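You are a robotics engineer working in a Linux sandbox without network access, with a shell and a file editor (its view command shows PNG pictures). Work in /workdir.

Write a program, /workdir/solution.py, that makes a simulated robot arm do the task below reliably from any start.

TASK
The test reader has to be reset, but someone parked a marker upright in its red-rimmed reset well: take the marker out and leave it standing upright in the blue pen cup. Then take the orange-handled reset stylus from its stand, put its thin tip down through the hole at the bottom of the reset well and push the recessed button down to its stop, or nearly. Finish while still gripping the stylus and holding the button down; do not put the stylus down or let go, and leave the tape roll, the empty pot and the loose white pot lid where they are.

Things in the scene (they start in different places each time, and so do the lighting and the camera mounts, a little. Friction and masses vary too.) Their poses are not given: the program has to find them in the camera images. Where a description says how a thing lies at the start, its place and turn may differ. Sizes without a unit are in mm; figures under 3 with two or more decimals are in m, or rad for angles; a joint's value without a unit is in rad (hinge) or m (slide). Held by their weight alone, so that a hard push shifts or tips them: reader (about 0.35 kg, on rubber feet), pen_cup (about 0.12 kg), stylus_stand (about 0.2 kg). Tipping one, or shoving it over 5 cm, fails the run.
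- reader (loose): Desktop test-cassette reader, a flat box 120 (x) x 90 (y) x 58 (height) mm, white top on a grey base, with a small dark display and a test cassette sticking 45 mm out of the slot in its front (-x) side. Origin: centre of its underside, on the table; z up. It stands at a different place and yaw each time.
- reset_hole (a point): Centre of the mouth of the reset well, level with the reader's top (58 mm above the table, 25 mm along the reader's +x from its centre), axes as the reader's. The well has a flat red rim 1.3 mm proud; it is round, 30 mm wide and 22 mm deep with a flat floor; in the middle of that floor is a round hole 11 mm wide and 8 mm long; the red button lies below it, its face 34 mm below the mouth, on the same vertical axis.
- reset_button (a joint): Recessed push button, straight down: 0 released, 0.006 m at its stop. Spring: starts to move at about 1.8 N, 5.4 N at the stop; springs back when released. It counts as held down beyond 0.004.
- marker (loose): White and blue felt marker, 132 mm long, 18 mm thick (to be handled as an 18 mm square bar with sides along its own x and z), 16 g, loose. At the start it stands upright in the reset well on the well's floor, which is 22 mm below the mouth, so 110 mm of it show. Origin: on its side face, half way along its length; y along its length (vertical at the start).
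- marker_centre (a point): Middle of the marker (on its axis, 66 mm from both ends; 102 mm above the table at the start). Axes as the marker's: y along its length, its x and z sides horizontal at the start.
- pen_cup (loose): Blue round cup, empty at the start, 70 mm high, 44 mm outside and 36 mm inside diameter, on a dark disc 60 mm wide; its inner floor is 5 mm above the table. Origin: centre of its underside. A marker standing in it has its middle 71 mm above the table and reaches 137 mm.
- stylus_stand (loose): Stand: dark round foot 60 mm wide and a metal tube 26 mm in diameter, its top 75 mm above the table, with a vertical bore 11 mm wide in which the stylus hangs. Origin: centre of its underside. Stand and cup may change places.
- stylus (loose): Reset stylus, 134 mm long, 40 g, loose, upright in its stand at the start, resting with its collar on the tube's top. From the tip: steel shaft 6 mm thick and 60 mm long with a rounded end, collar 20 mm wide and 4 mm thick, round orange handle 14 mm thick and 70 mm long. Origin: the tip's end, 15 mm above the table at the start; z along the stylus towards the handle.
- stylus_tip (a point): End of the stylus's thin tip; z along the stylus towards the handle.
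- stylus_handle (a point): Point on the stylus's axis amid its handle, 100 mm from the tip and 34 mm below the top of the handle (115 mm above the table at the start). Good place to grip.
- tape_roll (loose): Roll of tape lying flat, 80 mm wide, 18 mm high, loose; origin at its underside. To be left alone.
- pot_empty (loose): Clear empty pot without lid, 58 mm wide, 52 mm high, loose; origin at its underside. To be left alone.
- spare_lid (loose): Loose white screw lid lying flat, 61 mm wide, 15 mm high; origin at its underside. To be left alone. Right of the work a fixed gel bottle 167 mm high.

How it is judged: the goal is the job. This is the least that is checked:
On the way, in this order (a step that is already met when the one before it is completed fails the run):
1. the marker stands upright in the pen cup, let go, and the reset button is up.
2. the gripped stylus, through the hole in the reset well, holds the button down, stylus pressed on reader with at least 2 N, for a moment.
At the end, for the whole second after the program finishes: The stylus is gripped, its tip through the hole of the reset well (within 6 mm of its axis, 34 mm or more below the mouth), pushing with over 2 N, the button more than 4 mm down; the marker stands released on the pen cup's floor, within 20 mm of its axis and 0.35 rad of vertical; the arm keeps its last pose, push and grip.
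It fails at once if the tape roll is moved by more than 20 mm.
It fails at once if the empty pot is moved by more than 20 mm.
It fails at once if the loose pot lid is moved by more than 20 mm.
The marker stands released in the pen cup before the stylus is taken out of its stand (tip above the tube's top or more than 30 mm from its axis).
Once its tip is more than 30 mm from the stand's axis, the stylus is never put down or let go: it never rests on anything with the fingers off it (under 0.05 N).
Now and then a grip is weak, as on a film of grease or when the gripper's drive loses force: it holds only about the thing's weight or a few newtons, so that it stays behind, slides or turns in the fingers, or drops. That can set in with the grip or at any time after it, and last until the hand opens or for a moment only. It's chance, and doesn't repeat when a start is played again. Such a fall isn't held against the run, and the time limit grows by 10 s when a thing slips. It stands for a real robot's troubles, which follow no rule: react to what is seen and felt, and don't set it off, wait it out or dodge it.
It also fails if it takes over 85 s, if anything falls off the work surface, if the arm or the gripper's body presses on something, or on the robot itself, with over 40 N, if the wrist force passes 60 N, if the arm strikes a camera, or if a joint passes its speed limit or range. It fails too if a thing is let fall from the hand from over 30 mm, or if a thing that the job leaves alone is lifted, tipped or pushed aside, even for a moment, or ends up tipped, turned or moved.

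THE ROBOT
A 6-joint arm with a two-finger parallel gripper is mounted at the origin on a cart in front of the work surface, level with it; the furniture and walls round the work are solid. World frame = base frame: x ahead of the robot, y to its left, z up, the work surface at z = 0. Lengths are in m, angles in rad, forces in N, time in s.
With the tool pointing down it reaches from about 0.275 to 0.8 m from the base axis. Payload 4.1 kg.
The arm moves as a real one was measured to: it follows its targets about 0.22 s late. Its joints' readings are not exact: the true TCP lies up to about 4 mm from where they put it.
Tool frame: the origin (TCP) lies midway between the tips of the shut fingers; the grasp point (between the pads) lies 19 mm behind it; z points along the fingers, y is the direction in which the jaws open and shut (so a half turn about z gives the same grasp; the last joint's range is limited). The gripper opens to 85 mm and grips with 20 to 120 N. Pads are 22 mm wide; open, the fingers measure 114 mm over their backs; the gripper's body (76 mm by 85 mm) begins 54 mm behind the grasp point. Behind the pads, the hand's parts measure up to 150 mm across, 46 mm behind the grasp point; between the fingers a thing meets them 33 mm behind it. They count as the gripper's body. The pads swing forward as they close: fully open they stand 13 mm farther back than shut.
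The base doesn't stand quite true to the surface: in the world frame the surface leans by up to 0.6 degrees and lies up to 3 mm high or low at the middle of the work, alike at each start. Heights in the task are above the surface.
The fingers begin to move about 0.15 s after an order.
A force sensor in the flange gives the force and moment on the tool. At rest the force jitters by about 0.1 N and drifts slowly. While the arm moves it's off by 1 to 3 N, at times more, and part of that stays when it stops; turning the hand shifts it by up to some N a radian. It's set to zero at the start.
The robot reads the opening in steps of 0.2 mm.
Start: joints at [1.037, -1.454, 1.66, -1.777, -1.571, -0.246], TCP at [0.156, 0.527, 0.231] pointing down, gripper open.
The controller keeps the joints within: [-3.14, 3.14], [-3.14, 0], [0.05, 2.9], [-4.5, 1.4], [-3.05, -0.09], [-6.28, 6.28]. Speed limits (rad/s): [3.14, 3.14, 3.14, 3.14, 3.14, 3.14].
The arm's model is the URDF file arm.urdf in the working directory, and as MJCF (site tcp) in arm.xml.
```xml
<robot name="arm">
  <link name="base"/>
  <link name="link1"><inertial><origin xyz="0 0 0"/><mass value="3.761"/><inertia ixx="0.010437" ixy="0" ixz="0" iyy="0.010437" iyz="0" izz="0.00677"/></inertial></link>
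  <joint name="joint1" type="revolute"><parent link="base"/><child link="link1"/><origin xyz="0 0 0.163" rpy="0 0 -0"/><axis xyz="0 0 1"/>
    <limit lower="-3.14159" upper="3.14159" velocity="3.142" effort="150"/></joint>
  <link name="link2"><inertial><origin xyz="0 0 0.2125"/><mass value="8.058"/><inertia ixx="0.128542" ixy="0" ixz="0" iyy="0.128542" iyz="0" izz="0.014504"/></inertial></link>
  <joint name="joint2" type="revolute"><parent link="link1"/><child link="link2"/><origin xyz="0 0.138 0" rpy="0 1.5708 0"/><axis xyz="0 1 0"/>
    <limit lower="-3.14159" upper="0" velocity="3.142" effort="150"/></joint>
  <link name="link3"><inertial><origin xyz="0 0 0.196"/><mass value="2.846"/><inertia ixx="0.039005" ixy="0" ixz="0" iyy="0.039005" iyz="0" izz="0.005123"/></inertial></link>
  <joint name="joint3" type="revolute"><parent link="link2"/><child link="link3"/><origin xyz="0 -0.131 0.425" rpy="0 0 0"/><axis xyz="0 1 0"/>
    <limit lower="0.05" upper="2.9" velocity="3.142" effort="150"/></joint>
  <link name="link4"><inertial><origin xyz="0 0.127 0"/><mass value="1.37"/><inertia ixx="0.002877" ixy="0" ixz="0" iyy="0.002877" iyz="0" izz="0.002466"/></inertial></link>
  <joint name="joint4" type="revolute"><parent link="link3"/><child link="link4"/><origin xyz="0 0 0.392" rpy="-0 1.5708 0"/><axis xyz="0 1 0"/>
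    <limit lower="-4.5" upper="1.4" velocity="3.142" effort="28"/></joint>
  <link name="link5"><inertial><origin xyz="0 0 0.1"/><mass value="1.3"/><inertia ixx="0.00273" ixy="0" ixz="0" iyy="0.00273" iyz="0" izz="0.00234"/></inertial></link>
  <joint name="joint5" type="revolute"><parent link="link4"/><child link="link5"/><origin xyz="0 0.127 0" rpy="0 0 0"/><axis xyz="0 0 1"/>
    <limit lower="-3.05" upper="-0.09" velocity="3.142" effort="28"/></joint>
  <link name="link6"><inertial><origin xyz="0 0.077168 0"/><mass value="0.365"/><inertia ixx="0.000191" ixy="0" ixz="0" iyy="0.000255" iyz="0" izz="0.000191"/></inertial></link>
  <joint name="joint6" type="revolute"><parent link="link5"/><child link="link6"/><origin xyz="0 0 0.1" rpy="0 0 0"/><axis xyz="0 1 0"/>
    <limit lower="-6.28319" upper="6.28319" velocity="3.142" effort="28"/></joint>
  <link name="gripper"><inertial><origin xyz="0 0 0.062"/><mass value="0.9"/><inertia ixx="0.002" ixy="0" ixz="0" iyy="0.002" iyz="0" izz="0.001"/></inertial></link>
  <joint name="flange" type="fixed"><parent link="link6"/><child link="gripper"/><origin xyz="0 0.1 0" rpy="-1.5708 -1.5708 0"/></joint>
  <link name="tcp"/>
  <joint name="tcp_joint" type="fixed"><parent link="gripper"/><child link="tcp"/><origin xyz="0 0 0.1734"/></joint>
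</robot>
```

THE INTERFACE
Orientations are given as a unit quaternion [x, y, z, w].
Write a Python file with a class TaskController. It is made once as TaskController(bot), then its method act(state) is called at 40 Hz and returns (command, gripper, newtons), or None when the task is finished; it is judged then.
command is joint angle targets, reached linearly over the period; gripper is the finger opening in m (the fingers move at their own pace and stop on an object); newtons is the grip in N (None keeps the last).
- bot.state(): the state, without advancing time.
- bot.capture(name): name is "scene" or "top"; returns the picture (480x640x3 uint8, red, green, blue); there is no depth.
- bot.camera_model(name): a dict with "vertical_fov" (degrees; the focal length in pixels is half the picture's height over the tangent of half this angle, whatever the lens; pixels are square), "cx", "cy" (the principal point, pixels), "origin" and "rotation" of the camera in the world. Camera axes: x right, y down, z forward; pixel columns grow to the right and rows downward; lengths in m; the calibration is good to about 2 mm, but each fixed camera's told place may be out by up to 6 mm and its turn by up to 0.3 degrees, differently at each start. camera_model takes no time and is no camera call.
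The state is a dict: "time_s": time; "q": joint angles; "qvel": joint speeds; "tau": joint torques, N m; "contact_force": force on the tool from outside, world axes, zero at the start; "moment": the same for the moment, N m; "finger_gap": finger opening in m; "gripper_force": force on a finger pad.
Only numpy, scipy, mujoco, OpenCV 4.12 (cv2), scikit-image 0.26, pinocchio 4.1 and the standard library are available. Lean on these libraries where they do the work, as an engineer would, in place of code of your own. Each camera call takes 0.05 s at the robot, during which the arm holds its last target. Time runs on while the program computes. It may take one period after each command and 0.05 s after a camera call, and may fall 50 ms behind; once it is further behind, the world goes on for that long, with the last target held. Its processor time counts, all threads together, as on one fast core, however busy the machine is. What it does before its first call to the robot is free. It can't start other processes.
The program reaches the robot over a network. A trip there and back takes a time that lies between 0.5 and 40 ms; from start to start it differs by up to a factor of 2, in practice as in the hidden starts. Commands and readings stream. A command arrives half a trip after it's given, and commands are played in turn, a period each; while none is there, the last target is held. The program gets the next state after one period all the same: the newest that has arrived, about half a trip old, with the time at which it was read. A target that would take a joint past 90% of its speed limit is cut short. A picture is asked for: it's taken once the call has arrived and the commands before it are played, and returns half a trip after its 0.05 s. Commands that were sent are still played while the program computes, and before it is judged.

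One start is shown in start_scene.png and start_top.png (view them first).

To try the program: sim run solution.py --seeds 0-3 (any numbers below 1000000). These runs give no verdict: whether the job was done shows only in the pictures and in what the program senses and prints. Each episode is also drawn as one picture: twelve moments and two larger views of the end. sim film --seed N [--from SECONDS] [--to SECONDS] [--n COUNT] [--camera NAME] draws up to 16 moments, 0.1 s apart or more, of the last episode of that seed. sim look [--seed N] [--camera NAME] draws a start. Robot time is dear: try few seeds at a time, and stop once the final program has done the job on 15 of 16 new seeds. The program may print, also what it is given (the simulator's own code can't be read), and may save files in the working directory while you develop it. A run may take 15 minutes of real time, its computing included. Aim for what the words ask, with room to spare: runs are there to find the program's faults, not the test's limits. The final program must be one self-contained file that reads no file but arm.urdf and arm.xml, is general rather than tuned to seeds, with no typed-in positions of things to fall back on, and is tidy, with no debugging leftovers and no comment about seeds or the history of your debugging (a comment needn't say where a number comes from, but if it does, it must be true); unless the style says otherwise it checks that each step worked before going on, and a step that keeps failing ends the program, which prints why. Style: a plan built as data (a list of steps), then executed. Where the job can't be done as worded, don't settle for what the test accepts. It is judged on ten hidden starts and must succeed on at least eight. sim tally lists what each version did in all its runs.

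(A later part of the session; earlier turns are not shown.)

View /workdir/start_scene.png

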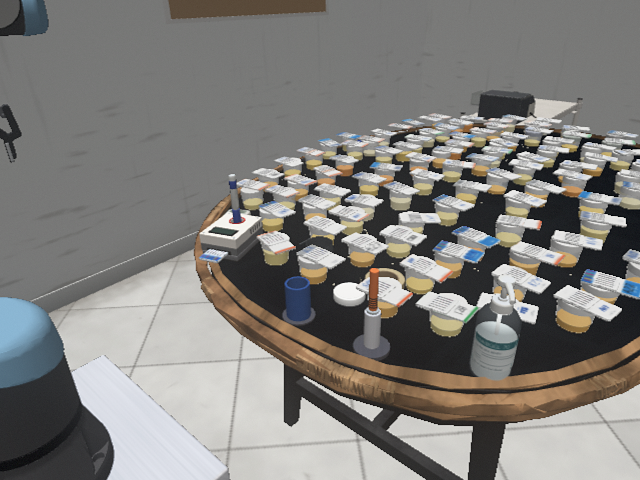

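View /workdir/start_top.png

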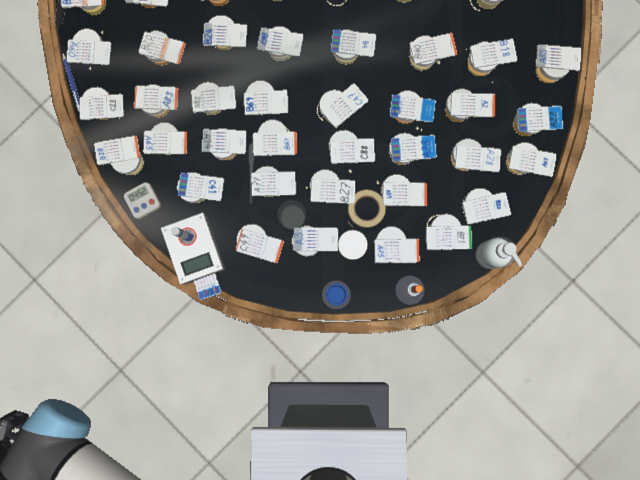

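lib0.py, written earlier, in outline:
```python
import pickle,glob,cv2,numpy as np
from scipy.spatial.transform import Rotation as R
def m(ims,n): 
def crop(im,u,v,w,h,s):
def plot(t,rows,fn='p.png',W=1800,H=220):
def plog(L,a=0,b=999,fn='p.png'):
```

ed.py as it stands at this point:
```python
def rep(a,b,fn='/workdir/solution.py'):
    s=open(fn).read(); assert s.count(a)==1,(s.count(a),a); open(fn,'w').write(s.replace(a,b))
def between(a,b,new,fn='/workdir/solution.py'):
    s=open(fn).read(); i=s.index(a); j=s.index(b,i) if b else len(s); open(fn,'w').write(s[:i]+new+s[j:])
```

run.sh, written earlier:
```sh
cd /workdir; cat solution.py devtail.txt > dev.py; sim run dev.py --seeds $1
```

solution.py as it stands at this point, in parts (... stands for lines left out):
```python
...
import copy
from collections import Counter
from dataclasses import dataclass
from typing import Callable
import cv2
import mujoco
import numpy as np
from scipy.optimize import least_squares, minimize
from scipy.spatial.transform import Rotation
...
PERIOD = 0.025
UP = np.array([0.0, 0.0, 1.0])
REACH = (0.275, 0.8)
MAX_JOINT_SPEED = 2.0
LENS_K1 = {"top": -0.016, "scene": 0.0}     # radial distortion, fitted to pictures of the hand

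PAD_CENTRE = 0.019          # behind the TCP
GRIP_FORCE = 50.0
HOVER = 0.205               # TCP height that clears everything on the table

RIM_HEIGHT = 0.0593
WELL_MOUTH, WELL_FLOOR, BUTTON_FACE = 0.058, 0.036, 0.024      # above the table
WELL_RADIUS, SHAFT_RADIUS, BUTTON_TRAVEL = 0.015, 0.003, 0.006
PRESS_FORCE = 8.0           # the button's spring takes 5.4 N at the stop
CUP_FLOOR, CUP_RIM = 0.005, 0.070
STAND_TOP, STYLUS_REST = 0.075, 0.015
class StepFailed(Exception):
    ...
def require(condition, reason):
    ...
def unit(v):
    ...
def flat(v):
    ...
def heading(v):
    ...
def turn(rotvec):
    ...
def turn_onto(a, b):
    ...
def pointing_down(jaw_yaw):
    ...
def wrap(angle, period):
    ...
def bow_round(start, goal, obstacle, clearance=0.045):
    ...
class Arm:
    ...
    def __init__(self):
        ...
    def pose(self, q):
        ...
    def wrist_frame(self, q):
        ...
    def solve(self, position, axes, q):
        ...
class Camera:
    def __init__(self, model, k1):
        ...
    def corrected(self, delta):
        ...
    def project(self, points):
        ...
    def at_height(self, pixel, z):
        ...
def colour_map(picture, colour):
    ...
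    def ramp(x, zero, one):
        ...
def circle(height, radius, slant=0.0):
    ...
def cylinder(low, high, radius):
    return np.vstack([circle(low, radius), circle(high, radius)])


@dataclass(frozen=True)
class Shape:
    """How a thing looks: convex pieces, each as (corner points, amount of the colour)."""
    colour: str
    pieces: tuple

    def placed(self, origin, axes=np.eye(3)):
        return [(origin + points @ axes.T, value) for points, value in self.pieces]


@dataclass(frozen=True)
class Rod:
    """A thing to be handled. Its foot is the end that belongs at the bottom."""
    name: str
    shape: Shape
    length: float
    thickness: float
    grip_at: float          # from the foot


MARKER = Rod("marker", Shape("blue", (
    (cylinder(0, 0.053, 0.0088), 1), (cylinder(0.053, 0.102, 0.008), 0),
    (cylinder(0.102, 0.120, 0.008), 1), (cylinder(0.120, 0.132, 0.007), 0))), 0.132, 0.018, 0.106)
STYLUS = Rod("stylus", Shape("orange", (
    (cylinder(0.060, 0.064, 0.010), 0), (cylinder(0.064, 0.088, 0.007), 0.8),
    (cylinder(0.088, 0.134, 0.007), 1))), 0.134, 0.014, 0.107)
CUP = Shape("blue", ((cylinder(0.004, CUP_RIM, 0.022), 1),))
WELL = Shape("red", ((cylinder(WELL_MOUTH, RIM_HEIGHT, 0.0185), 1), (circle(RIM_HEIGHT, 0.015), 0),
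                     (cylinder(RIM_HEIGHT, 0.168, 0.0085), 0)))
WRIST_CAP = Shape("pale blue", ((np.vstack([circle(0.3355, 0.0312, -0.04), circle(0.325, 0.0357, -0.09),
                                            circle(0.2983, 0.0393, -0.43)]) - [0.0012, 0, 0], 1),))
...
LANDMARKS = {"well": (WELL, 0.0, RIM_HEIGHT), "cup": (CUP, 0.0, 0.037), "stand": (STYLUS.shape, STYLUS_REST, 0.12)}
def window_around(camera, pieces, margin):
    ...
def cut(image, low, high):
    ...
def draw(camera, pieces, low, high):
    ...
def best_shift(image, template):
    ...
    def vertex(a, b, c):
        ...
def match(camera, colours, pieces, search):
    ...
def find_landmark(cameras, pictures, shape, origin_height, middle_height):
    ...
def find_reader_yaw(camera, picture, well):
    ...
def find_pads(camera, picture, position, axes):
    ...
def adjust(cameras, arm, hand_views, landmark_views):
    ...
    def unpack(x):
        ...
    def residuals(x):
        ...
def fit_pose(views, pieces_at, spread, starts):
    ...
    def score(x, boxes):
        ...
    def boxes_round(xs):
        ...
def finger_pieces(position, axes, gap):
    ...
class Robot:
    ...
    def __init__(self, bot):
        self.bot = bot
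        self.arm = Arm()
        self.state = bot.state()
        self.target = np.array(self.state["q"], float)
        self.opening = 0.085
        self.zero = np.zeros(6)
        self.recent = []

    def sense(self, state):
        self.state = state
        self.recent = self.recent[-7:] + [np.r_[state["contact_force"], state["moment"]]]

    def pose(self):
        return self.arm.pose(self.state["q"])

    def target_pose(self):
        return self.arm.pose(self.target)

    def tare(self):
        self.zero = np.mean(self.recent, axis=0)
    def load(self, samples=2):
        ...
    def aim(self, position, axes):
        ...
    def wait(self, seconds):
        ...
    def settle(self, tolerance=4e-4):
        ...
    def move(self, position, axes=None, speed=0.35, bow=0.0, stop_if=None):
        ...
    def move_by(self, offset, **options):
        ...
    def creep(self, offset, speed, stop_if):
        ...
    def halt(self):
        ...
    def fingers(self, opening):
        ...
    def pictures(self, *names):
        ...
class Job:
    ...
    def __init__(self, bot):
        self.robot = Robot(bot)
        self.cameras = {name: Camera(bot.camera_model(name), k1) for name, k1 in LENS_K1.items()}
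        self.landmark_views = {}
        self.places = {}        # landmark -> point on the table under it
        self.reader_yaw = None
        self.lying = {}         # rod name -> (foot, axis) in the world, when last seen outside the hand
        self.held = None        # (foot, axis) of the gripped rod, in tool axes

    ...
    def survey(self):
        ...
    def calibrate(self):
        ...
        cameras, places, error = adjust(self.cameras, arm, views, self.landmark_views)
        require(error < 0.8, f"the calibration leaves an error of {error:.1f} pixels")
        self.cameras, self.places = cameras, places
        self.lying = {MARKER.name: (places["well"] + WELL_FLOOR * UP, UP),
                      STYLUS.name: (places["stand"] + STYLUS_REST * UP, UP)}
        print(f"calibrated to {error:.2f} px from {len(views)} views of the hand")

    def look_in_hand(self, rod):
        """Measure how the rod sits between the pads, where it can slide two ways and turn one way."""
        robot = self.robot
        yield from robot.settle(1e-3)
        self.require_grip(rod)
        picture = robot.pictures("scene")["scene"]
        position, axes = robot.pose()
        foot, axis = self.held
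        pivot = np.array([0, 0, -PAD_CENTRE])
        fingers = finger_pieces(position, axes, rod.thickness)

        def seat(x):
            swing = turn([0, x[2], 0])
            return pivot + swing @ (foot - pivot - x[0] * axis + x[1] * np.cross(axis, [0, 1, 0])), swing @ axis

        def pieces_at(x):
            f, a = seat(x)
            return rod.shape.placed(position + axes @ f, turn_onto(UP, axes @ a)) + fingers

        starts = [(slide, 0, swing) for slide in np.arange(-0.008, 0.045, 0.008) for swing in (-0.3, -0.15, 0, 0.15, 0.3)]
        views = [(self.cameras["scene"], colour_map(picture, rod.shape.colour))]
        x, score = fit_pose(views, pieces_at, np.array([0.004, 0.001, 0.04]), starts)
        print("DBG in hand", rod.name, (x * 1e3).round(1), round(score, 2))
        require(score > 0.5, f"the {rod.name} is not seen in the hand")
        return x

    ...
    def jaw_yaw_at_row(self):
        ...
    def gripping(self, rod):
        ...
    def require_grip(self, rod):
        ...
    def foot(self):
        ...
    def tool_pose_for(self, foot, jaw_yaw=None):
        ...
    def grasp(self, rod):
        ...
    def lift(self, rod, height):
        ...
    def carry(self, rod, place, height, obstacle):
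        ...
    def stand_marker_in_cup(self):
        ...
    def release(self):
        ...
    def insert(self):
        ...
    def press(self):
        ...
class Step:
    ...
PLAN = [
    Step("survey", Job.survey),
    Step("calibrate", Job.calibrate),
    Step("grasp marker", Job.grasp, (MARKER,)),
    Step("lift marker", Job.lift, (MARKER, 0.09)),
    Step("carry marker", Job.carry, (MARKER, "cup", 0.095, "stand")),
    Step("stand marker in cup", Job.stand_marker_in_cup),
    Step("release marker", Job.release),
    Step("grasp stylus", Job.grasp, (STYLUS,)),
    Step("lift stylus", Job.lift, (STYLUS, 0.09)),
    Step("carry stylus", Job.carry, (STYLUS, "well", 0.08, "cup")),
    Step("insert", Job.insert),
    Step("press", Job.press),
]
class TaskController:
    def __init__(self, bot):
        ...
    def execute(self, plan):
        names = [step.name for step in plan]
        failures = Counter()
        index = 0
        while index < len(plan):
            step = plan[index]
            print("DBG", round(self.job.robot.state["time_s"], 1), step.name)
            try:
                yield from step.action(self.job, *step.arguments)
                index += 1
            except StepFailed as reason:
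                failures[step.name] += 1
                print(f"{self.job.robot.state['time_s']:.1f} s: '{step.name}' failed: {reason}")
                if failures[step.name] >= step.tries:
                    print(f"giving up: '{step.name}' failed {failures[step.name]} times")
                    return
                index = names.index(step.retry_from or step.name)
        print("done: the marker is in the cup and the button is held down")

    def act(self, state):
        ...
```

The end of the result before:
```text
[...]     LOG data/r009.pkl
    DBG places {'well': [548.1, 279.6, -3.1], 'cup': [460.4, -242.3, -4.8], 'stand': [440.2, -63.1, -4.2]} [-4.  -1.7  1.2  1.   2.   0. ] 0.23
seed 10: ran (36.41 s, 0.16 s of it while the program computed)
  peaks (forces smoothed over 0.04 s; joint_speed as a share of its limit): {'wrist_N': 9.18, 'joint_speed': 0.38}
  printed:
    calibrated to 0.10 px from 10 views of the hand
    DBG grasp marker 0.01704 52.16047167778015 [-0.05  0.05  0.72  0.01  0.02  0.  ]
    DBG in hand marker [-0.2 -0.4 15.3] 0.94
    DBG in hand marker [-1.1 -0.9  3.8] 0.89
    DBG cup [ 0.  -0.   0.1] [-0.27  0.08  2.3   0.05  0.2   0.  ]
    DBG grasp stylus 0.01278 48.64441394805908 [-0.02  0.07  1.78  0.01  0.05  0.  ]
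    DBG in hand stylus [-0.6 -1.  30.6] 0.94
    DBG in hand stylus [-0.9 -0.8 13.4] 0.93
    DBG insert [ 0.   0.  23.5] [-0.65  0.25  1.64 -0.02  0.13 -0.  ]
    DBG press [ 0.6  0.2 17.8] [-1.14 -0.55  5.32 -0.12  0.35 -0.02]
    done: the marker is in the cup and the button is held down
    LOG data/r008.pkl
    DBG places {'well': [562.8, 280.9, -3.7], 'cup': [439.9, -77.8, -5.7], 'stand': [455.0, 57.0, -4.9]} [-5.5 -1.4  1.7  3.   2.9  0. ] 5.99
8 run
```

```bash
cd /workdir; python3 - <<'E'
from lib0 import *
ims=[]
for f,a in (('r002',11),('r006',22.5),('r009',23)):
    L=[l for l in pickle.load(open('data/%s.pkl'%f,'rb'))['log'] if l[0]['time_s']>a]
    g=lambda k:np.array([l[0][k] for l in L]); P=np.array([arm.fk(l[0]['q'])[0] for l in L])
    plot(g('time_s'),[('z',P[:,2]),('F',g('contact_force')),('gap',np.minimum(g('finger_gap')*1e3,20)),('gf',g('gripper_force'))],W=650,H=200); ims.append(cv2.imread('p.png'))
cv2.imwrite('p.png',np.hstack(ims))
a=[]
for f,k in (('r002','cup'),('r006','stand'),('r009','stand')):
    E=pickle.load(open('data/%s.pkl'%f,'rb')); u=proj(E['cams']['scene'],E['places'][k]+[0,0,.1]); a.append(crop(E['shots'][-1][2],*u,160,200,4))
cv2.imwrite('z.png',m(a,3))
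E
```

View /workdir/p.png

View /workdir/z.png

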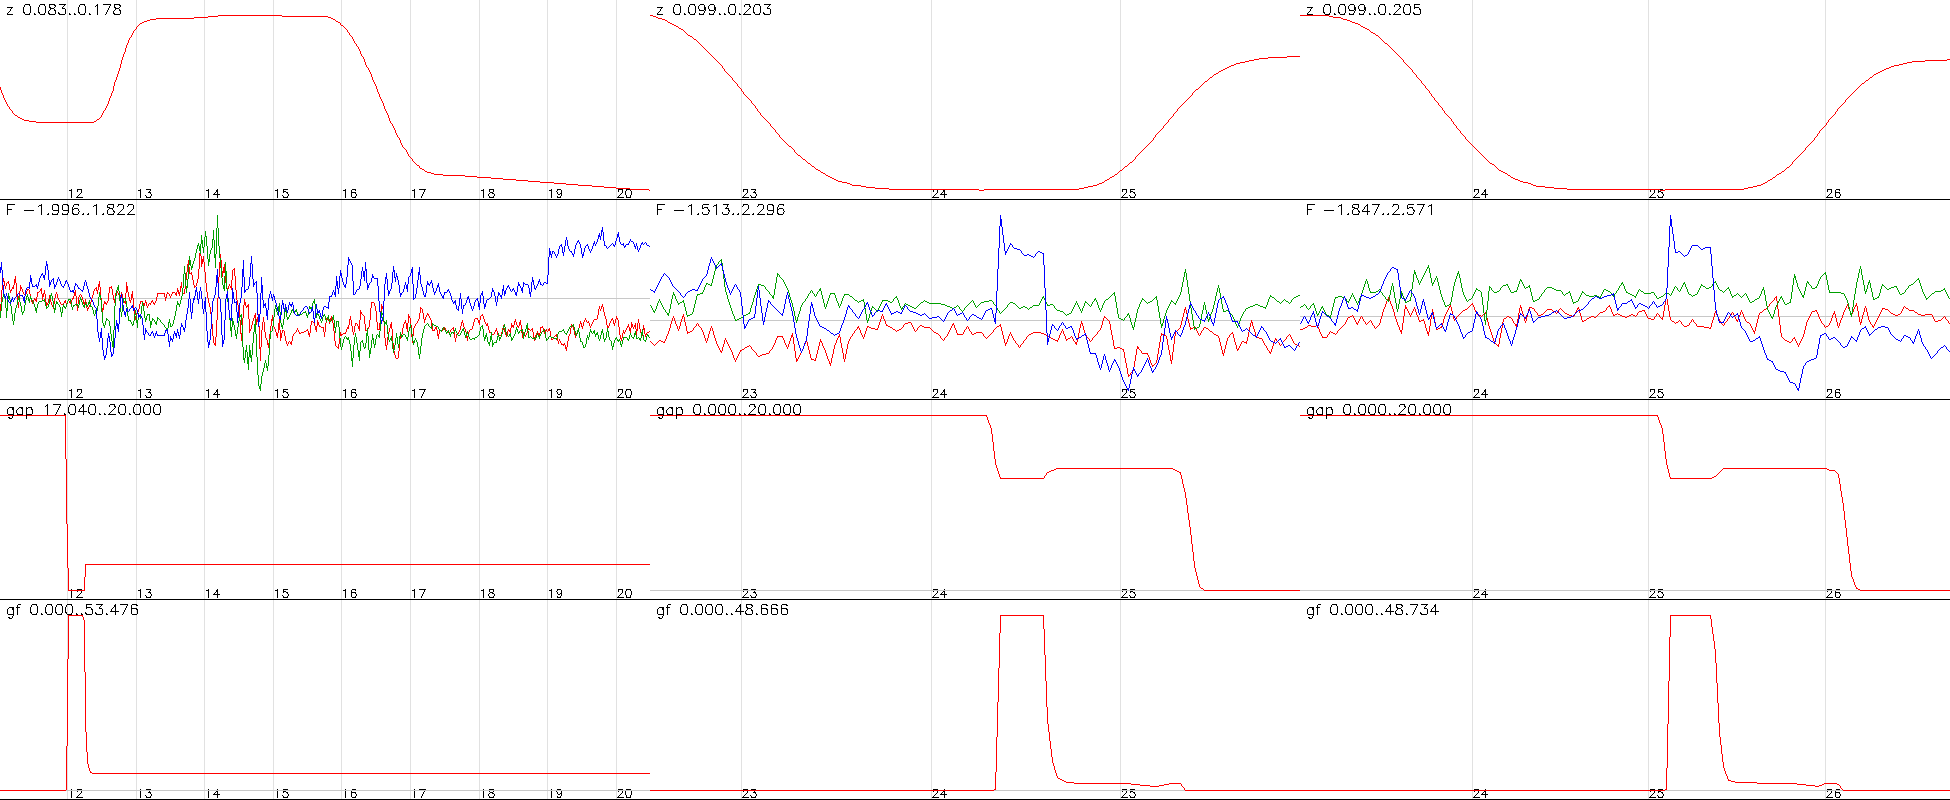

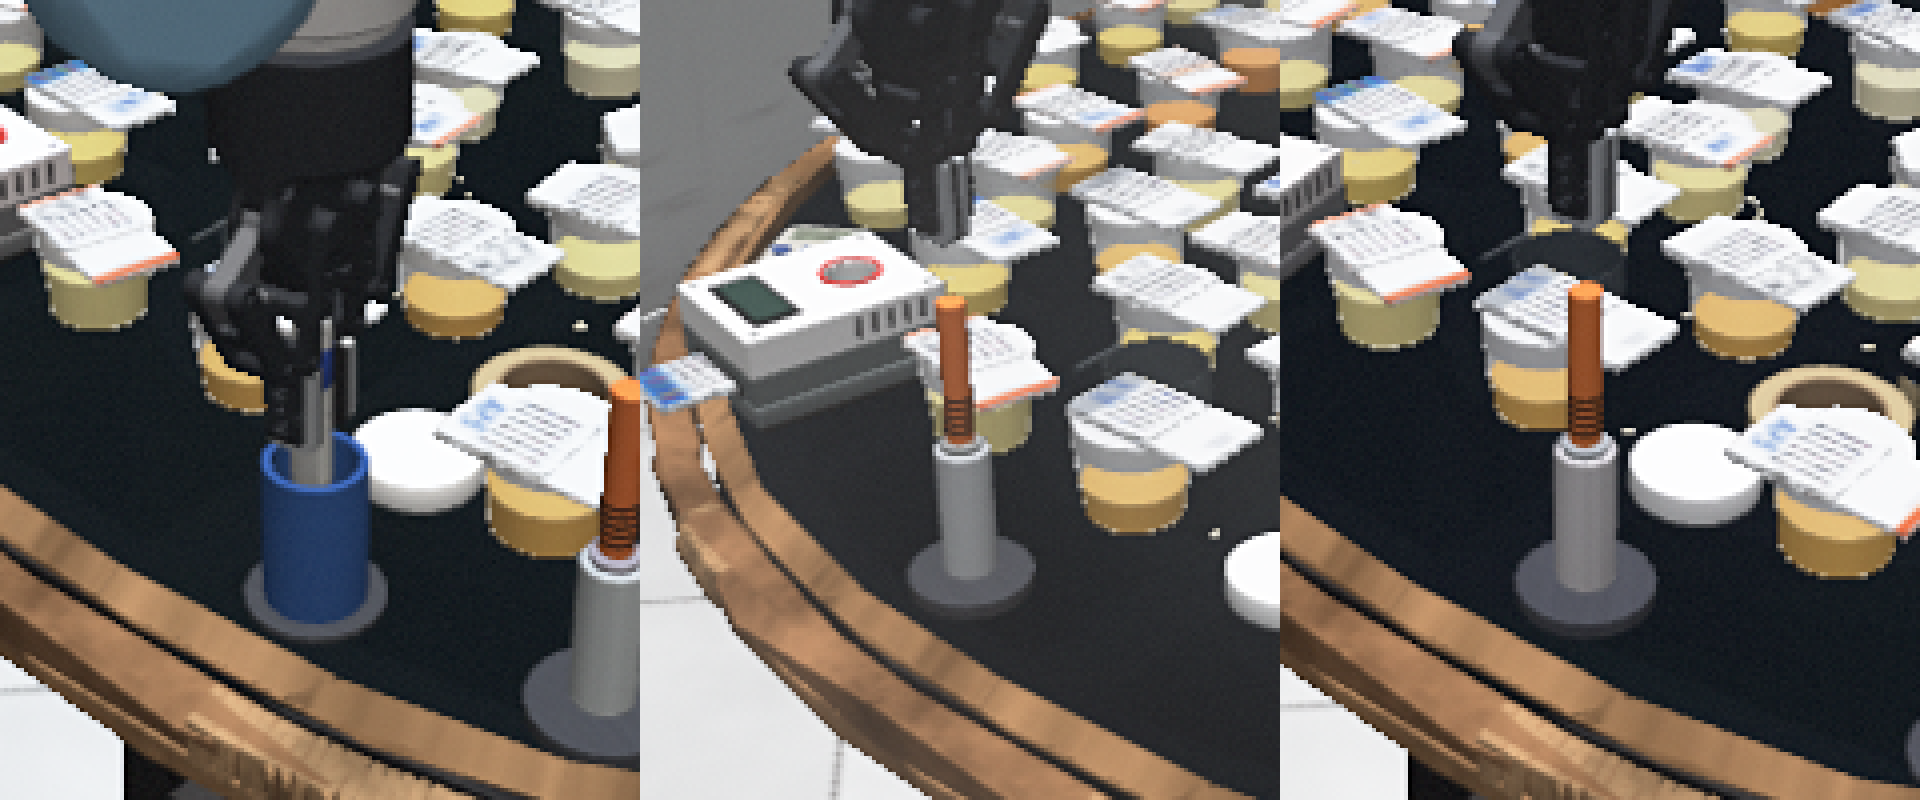

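```bash
cd /workdir; python3 - <<'E'
from ed import *
rep("0.132, 0.018, 0.106)","0.132, 0.018, 0.103)")
rep("0.134, 0.014, 0.107)","0.134, 0.014, 0.102)")
rep('''GRIP_FORCE = 50.0
''','''PALM = 0.052                # behind the TCP
GRIP_FORCE = 50.0
WEAK_GRIP = 20.0            # a pad force below this is not to be trusted
''')
rep('''        self.recent = []

    def sense(self, state):
        self.state = state
''','''        self.recent = []
        self.grip_faltered = False      # the pad force has been low since this was last cleared

    def sense(self, state):
        self.state = state
        self.grip_faltered |= self.grip_weak()
''')
rep('''    def pose(self):
        return self.arm.pose(self.state["q"])
''','''    def grip_weak(self):
        return self.state["gripper_force"] < WEAK_GRIP

    def pose(self):
        return self.arm.pose(self.state["q"])
''')
between('    def look_in_hand(self, rod):','class TaskController','''    def rod_views(self, rod, pictures):
        """(camera, colour map) pairs for a rod, with the cup painted out because it shares the marker's blue."""
        views = []
        for name, picture in pictures.items():
            camera, colours = self.cameras[name], colour_map(picture, rod.shape.colour)
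            if rod.shape.colour == CUP.colour:
                outline = camera.project(self.places["cup"] + cylinder(0.002, CUP_RIM + 0.001, 0.0245))
                cv2.fillConvexPoly(colours, cv2.convexHull(np.rint(outline).astype(np.int32)), 0)
            views.append((camera, colours))
        return views

    def look_in_hand(self, rod):
        """Measure how the rod sits between the pads, where it can slide two ways and turn one way.

        Small differences are within what the camera can tell and are ignored. Returns how far the foot has moved.
        """
        robot = self.robot
        yield from robot.settle(1.5e-3)
        self.require_grip(rod)
        robot.grip_faltered = False
        views = self.rod_views(rod, robot.pictures("scene"))
        position, axes = robot.pose()
        foot, axis = self.held
        pivot = np.array([0, 0, -PAD_CENTRE])
        fingers = finger_pieces(position, axes, rod.thickness)

        def seat(x):
            swing = turn([0, x[2], 0])
            return pivot + swing @ (foot - pivot - x[0] * axis + x[1] * np.cross(axis, [0, 1, 0])), swing @ axis

        def pieces_at(x):
            f, a = seat(x)
            return rod.shape.placed(position + axes @ f, turn_onto(UP, axes @ a)) + fingers

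        starts = [(slide, 0, swing) for slide in np.arange(-0.024, 0.049, 0.008) for swing in (0, -0.15, 0.15, -0.3, 0.3)]
        x, score = fit_pose(views, pieces_at, np.array([0.004, 0.001, 0.04]), starts)
        print("DBG in hand", rod.name, (x * 1e3).round(1), round(score, 2))
        require(score > 0.5, f"the {rod.name} is not seen in the hand")
        x = np.array([x[0] * (abs(x[0]) > 0.003), *(x[1:] * (abs(x[2]) > 0.07))])
        self.held = seat(x)
        return np.linalg.norm(self.held[0] - foot)

    def seen_standing(self, rod, foot, pictures, hiding=()):
        """Look for the rod standing or leaning with its foot about here: (foot, axis), or None."""
        def pose(x):
            return foot + x[:3], unit(UP + [x[3], x[4], 0])

        def pieces_at(x):
            f, a = pose(x)
            return rod.shape.placed(f, turn_onto(UP, a)) + list(hiding)

        leans = np.linspace(-0.3, 0.3, 7)
        starts = [(-0.02 * a, -0.02 * b, 0, a, b) for a in leans for b in leans]
        x, score = fit_pose(self.rod_views(rod, pictures), pieces_at, np.array([0.002, 0.002, 0.001, 0.04, 0.04]), starts)
        print("DBG standing", rod.name, (x * 1e3).round(1), round(score, 2))
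        return pose(x) if score > 0.55 and abs(x[2]) < 0.006 else None

    # --- handling a rod

    def jaw_yaw_at_row(self):
        """Jaws across the line from cup to stand, so that the hand stays clear of the neighbour."""
        return wrap(heading(self.places["cup"] - self.places["stand"]) + np.pi / 2, np.pi)

    def gripping(self, rod):
        return self.robot.state["finger_gap"] > 0.6 * rod.thickness

    def require_grip(self, rod):
        require(self.gripping(rod), f"the {rod.name} has slipped out of the hand")

    def foot(self):
        position, axes = self.robot.pose()
        return position + axes @ self.held[0]

    def tool_pose_for(self, foot, jaw_yaw=None):
        """The tool pose that puts the held rod upright with its foot at this point."""
        axes = self.robot.target_pose()[1] if jaw_yaw is None else pointing_down(jaw_yaw)
        axes = turn_onto(axes @ self.held[1], UP) @ axes
        return foot - axes @ self.held[0], axes

    def pushed(self, newtons):
        return lambda: self.robot.load()[2] > newtons

    def grasp(self, rod):
        """Grip deep, with the rod's end almost at the palm, so that a push along it does not rest on friction."""
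        robot = self.robot
        foot, axis = self.lying[rod.name]
        yaw = wrap(self.reader_yaw, np.pi / 2) if rod is MARKER else self.jaw_yaw_at_row()
        axes = turn_onto(UP, axis) @ pointing_down(yaw)
        position = foot + (rod.grip_at - PAD_CENTRE) * axis
        robot.opening = rod.thickness + 0.03
        if np.linalg.norm(robot.target_pose()[0] - position) > 0.01:
            yield from robot.move(position + axis * (HOVER - position[2]), axes)
            yield from robot.settle(3e-3)
        robot.tare()
        arrived = yield from robot.move(position, axes, speed=0.08, stop_if=self.pushed(6))
        require(arrived, f"the hand met something on its way down to the {rod.name}")
        yield from robot.settle()
        print("DBG down", robot.load().round(2))
        if rod is STYLUS:
            robot.tare(); t = yield from robot.creep(-0.01*UP, 0.003, self.pushed(1.2)); print("DBG palm", t is not None and t - position); yield from robot.move(position); yield from robot.settle()
        robot.tare()
        yield from robot.fingers(0.0)
        print("DBG grasp", rod.name, robot.state["finger_gap"], robot.state["gripper_force"], robot.load().round(2))
        require(0.7 < robot.state["finger_gap"] / rod.thickness < 1.5, f"the fingers did not close on the {rod.name}")
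        position, axes = robot.pose()
        self.held = (axes.T @ (foot - position) * [1, 0, 1], unit(axes.T @ axis * [1, 0, 1]))

    def lift(self, rod):
        """Draw the rod out. If the grip gives way meanwhile, it is still over its place: set it back and let go."""
        robot = self.robot
        start = robot.target_pose()[0]
        axis = self.lying[rod.name][1]
        way = axis * (CARRY_HEIGHT - self.foot()[2]) / axis[2]
        firm = not robot.grip_weak() and (yield from robot.move(start + way, speed=0.08, stop_if=robot.grip_weak))
        if firm and (yield from self.look_in_hand(rod)) < 0.01 and not robot.grip_weak():
            return
        if self.gripping(rod):
            robot.tare()
            yield from robot.move(start, speed=0.05, stop_if=self.pushed(4))
            yield from robot.settle(1.5e-3)
        raise StepFailed(f"the grip on the {rod.name} gave way")

    def carry(self, rod, place, obstacle):
        robot = self.robot
        goal = self.places[place] + CARRY_HEIGHT * UP
        bow = bow_round(self.foot(), goal, self.places[obstacle])
        yield from robot.move(*self.tool_pose_for(goal, self.jaw_yaw_at_row()), speed=0.25, bow=bow)
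        if (yield from self.look_in_hand(rod)) > 0:
            yield from robot.move(*self.tool_pose_for(goal), speed=0.1)
            yield from robot.settle(1.5e-3)

    def let_go(self):
        """Open the hand and back it away along the fingers."""
        robot = self.robot
        yield from robot.fingers(0.048)
        self.held = None
        position, axes = robot.target_pose()
        if position[2] < HOVER:
            yield from robot.move(position + axes[:, 2] * (HOVER - position[2]) / axes[2, 2], speed=0.15)

    def find_again(self, rod):
        """After a mishap: clear the cameras' view and see where the rod is now."""
        robot = self.robot
        yield from self.let_go()
        foot = self.lying[rod.name][0]
        yield from robot.move(*self.lookout)
        yield from robot.settle(1.5e-3)
        pictures = robot.pictures()
        if rod is MARKER:
            well = self.places["well"]
            seen = self.seen_standing(rod, well + WELL_FLOOR * UP, pictures)
        else:
            seen = self.seen_standing(rod, self.places["stand"] + STYLUS_REST * UP, pictures)
        require(seen, f"the {rod.name} was not found")
        self.lying[rod.name] = seen

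    def lower_marker_into_cup(self):
        robot = self.robot
        floor = self.places["cup"] + CUP_FLOOR * UP
        robot.tare()
        if (yield from robot.move(*self.tool_pose_for(floor + 0.003 * UP), speed=0.05, stop_if=self.pushed(3))):
            yield from robot.settle(1e-3)
            robot.tare()
            touch = yield from robot.creep(-0.009 * UP, 0.003, self.pushed(1.5))
            require(touch is not None or robot.grip_faltered, "the marker did not reach the cup's floor")
        print("DBG cup", ((self.foot() - floor) * 1e3).round(1), robot.load().round(2))
        require(self.foot()[2] - floor[2] < 0.045, "the marker met the cup's rim")
        yield from robot.wait(0.2)

    def check_marker_in_cup(self):
        yield from self.robot.settle(5e-3)
        cup = self.places["cup"]
        seen = self.seen_standing(MARKER, cup + CUP_FLOOR * UP, self.robot.pictures("scene"), [(cup + cylinder(0, CUP_RIM, 0.0245) + 1e-3*unit(self.cameras["scene"].origin - cup), 0)])
        require(seen, "the marker is not seen standing in the cup")

    # --- the button

    def tip_height(self):
        return self.foot()[2] - self.places["well"][2]

    def slack(self):
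        """How far the stylus could slide up in the fingers before it meets the palm."""
        foot, axis = self.held
        return max(0.0, PALM + (foot + STYLUS.length * axis)[2])

    def find_hole(self):
        """Lower the tip on to the button; if it meets the well's floor instead, try the spots round about."""
        robot = self.robot
        spots = [radius * np.array([np.cos(a), np.sin(a), 0.0]) for radius, count in ((0, 1), (0.004, 6), (0.0075, 10))
                 for a in np.linspace(0, 2 * np.pi, count, endpoint=False)]
        while spots:
            above = self.places["well"] + spots.pop(0) + (WELL_FLOOR + 0.003) * UP
            robot.tare()
            if (yield from robot.move(*self.tool_pose_for(above), speed=0.05, stop_if=self.pushed(3))):
                yield from robot.settle(6e-4)
                robot.tare()
                yield from robot.creep(-(0.024 + self.slack()) * UP, 0.006, self.pushed(1.5))
            push = flat(robot.load())
            print("DBG insert", ((self.foot() - self.places["well"]) * 1e3).round(1), robot.load().round(2))
            self.require_grip(STYLUS)
            if robot.grip_faltered or self.tip_height() > WELL_FLOOR + 0.003:
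                yield from self.look_in_hand(STYLUS)
            if self.tip_height() < (WELL_FLOOR + BUTTON_FACE) / 2:
                return
            require(self.tip_height() < WELL_MOUTH - 0.005, "the stylus missed the well")
            spots.sort(key=lambda spot: (round(np.linalg.norm(spot), 4), -spot @ push))
            yield from robot.move_by((WELL_FLOOR + 0.003 - self.tip_height()) * UP)
            yield from robot.settle(1e-3)
        raise StepFailed("the tip did not find the hole")

    def press(self):
        """Push to the button's stop and bring the force to rest at PRESS_FORCE."""
        robot = self.robot
        position, axes = robot.target_pose()
        lowest = position[2] - BUTTON_TRAVEL - self.slack() - 0.012
        steady = 0
        for _ in range(round(12 / PERIOD)):
            shortfall = PRESS_FORCE - robot.load()[2]
            on_spring = shortfall > PRESS_FORCE - 5.6
            position[2] -= PERIOD * (0.003 if on_spring else 0.00015 * shortfall)
            require(position[2] > lowest, "the button's stop was not felt")
            robot.aim(position, axes)
            yield
            self.require_grip(STYLUS)
            steady = steady + 1 if abs(shortfall) < 1.2 else 0
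            if steady * PERIOD > 0.5:
                return
        raise StepFailed("the push did not settle")

    def check_button_held(self):
        yield from self.look_in_hand(STYLUS)
        yield
        force = self.robot.load(4)[2]
        depth = WELL_MOUTH - self.tip_height()
        require(force > 5.5, f"the push is only {force:.1f} N")
        require(depth > WELL_MOUTH - BUTTON_FACE + 0.002, f"the tip is only {1000 * depth:.0f} mm down")
        print(f"the tip is {1000 * depth:.1f} mm below the mouth and pushes with {force:.1f} N")


@dataclass(frozen=True)
class Step:
    name: str
    action: Callable
    arguments: tuple = ()
    retry_from: str = ""        # where to take the job up again after a failure; by default here
    only_on_retry: bool = False
    tries: int = 3


PLAN = [
    Step("survey", Job.survey),
    Step("calibrate", Job.calibrate, tries=2),
    Step("find marker again", Job.find_again, (MARKER,), only_on_retry=True, tries=2),
    Step("grasp marker", Job.grasp, (MARKER,), "find marker again"),
    Step("lift marker", Job.lift, (MARKER,), "find marker again", tries=4),
    Step("carry marker", Job.carry, (MARKER, "cup", "stand"), "find marker again"),
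    Step("lower marker into cup", Job.lower_marker_into_cup, (), "carry marker"),
    Step("release marker", Job.let_go),
    Step("check marker in cup", Job.check_marker_in_cup, (), "find marker again"),
    Step("find stylus again", Job.find_again, (STYLUS,), only_on_retry=True, tries=2),
    Step("grasp stylus", Job.grasp, (STYLUS,), "find stylus again"),
    Step("lift stylus", Job.lift, (STYLUS,), "find stylus again", tries=4),
    Step("carry stylus", Job.carry, (STYLUS, "well", "cup"), "find stylus again"),
    Step("find hole", Job.find_hole, (), "carry stylus", tries=2),
    Step("press button", Job.press, (), "carry stylus"),
    Step("check button held", Job.check_button_held, (), "press button"),
]


''')
rep('''HOVER = 0.205 ''','''CARRY_HEIGHT = 0.09         # of a carried rod's foot: over the pots, the reader and the cup
HOVER = 0.205 ''')
rep('''        self.held = None        # (foot''','''        self.lookout = self.robot.pose()        # the start pose hides nothing from the cameras
        self.held = None        # (foot''')
rep('''        index = 0
        while index < len(plan):
            step = plan[index]
''','''        index, retrying = 0, False
        while index < len(plan):
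            step = plan[index]
            if step.only_on_retry and not retrying:
                index += 1
                continue
''')
rep('''                index += 1
            except''','''                index, retrying = index + 1, False
            except''')
rep("index = names.index(step.retry_from or step.name)","index, retrying = names.index(step.retry_from or step.name), True")
E
sh run.sh 11-14 | grep -v 'DBG [0-9.]* \|drawn'
```

```text
seed 11: ran (41.12 s, 0.27 s of it while the program computed)
  peaks (forces smoothed over 0.04 s; joint_speed as a share of its limit): {'wrist_N': 9.44, 'joint_speed': 0.42}
  printed:
    calibrated to 0.14 px from 10 views of the hand
    DBG down [ 0.52 -0.01  0.37 -0.   -0.   -0.  ]
    DBG grasp marker 0.01704 53.31381440162659 [ 0.09 -0.07 -0.18  0.    0.    0.  ]
    DBG in hand marker [ 0.1  0.2 67.9] 0.95
    DBG in hand marker [-0.6 -0.1 20.5] 0.97
    DBG cup [ 0.1 -0.  -0.3] [-0.35 -0.02  2.97  0.03  0.23  0.  ]
    DBG standing marker [-0.   0.1  0.2  0.2 -2.3] 0.98
    DBG down [ 0.19 -0.53  0.44  0.05 -0.    0.01]
    DBG palm False
    DBG grasp stylus 0.01278 48.7319415807724 [-0.37 -0.05  1.17  0.04  0.07  0.  ]
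    DBG in hand stylus [-0.6  0.3  7.3] 0.94
    DBG in hand stylus [-0.6  0.6 17.9] 0.91
    DBG insert [ 0.   0.  23.5] [-0.43 -0.04  1.69 -0.01  0.14  0.  ]
    DBG in hand stylus [ 0.3  1.2 30.9] 0.95
    the tip is 40.7 mm below the mouth and pushes with 8.7 N
    done: the marker is in the cup and the button is held down
    LOG data/r011.pkl
    DBG places {'well': [535.7, 251.5, -3.4], 'cup': [434.2, 2.4, -4.5], 'stand': [428.9, -106.4, -5.3]} [-2.9 -1.1  1.4  2.8  2.5  0. ] 5.9
seed 12: stopped at 24.94 s: the arm or the gripper's body pressed on something with over 40 N (gripper body/arm wrist3 on stylus_c3) (24.94 s, 0.22 s of it while the program computed)
  peaks (forces smoothed over 0.04 s; joint_speed as a share of its limit): {'wrist_N': 40.94, 'joint_speed': 0.39}
  printed:
    calibrated to 0.16 px from 10 views of the hand
    DBG down [ 0.09  0.17  0.71  0.01  0.03 -0.01]
    DBG grasp marker 0.01704 52.354636788368225 [ 0.1   0.02  0.58 -0.03  0.01  0.01]
    DBG in hand marker [-0.7 -0.2  1.3] 0.94
    DBG in hand marker [-2.7  0.   8.7] 0.94
    DBG cup [ 0.  -0.  -1.9] [-0.22  0.66  2.68  0.06  0.16 -0.01]
    DBG standing marker [ -0.1   0.6   0.1 -12.1  -5.8] 0.96
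seed 13: ran (40.1 s, 0.19 s of it while the program computed)
  peaks (forces smoothed over 0.04 s; joint_speed as a share of its limit): {'wrist_N': 9.16, 'joint_speed': 0.38}
  printed:
    calibrated to 0.11 px from 10 views of the hand
    DBG down [-0.32  0.29  0.51 -0.01  0.01 -0.  ]
    DBG grasp marker 0.01704 51.944677233695984 [-0.1  -0.15  0.76  0.01  0.   -0.01]
    DBG in hand marker [ 0.2 -0.6 35.4] 0.95
    DBG in hand marker [-0.6 -0.5  7. ] 0.97
    DBG cup [ 0. -0.  0.] [-0.27  0.27  2.06 -0.01  0.15  0.  ]
    DBG standing marker [ 0.2  0.1  0.  -0.3 -0.8] 0.97
    DBG down [ 0.01 -0.03  0.99  0.01 -0.    0.01]
    DBG palm False
    DBG grasp stylus 0.01278 48.60801458358765 [ 0.34  0.06  1.28  0.01 -0.02  0.01]
    DBG in hand stylus [-0.7 -0.5  8.4] 0.94
    DBG in hand stylus [ 0.3 -1.2  8.2] 0.94
    DBG insert [ 0.   0.  24.3] [-0.51  0.34  1.6  -0.01  0.12 -0.  ]
    DBG in hand stylus [-0.  -0.9 18. ] 0.95
    the tip is 40.0 mm below the mouth and pushes with 8.5 N
    done: the marker is in the cup and the button is held down
    LOG data/r010.pkl
    DBG places {'well': [561.4, 273.4, -3.3], 'cup': [432.9, 99.0, -4.3], 'stand': [443.7, -41.6, -4.4]} [-4.4 -1.9  0.5  2.6  1.4  0. ] 6.09
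seed 14: ran (41.92 s, 0.17 s of it while the program computed)
  peaks (forces smoothed over 0.04 s; joint_speed as a share of its limit): {'wrist_N': 9.24, 'joint_speed': 0.54}
  printed:
    calibrated to 0.14 px from 10 views of the hand
    DBG down [ 0.39 -0.21  0.08 -0.   -0.   -0.  ]
    DBG grasp marker 0.01704 52.62052059173584 [-0.06  0.05  0.82  0.    0.02  0.  ]
    DBG in hand marker [-0.6 -0.1 -3.6] 0.95
    DBG in hand marker [-1.6 -0.2 -7. ] 0.94
    DBG cup [ 0.  -0.  -0.5] [ 0.02  0.25  2.03  0.05  0.11 -0.  ]
    DBG standing marker [ 0.3 -0.   0.   4.1 -5. ] 0.97
    DBG down [-0.55  0.07  0.35 -0.04  0.01 -0.01]
    DBG palm False
    DBG grasp stylus 0.01278 48.6568683385849 [-0.03  0.14  1.58  0.    0.02  0.  ]
    DBG in hand stylus [ 0.4  0.7 34.4] 0.91
    DBG in hand stylus [ 0.2  0.  24.5] 0.93
    DBG insert [ 0.1  0.  23.7] [-0.03  0.11  1.53 -0.03  0.13 -0.01]
    DBG in hand stylus [ 0.4  0.3 22.2] 0.91
    the tip is 40.3 mm below the mouth and pushes with 8.6 N
    done: the marker is in the cup and the button is held down
    LOG data/r011.pkl
    DBG places {'well': [546.7, 279.0, -2.6], 'cup': [454.6, -223.7, -5.1], 'stand': [452.8, 15.6, -3.9]} [-1.3 -1.9  1.3  2.   2.6  0. ] 0.28
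4 run
```

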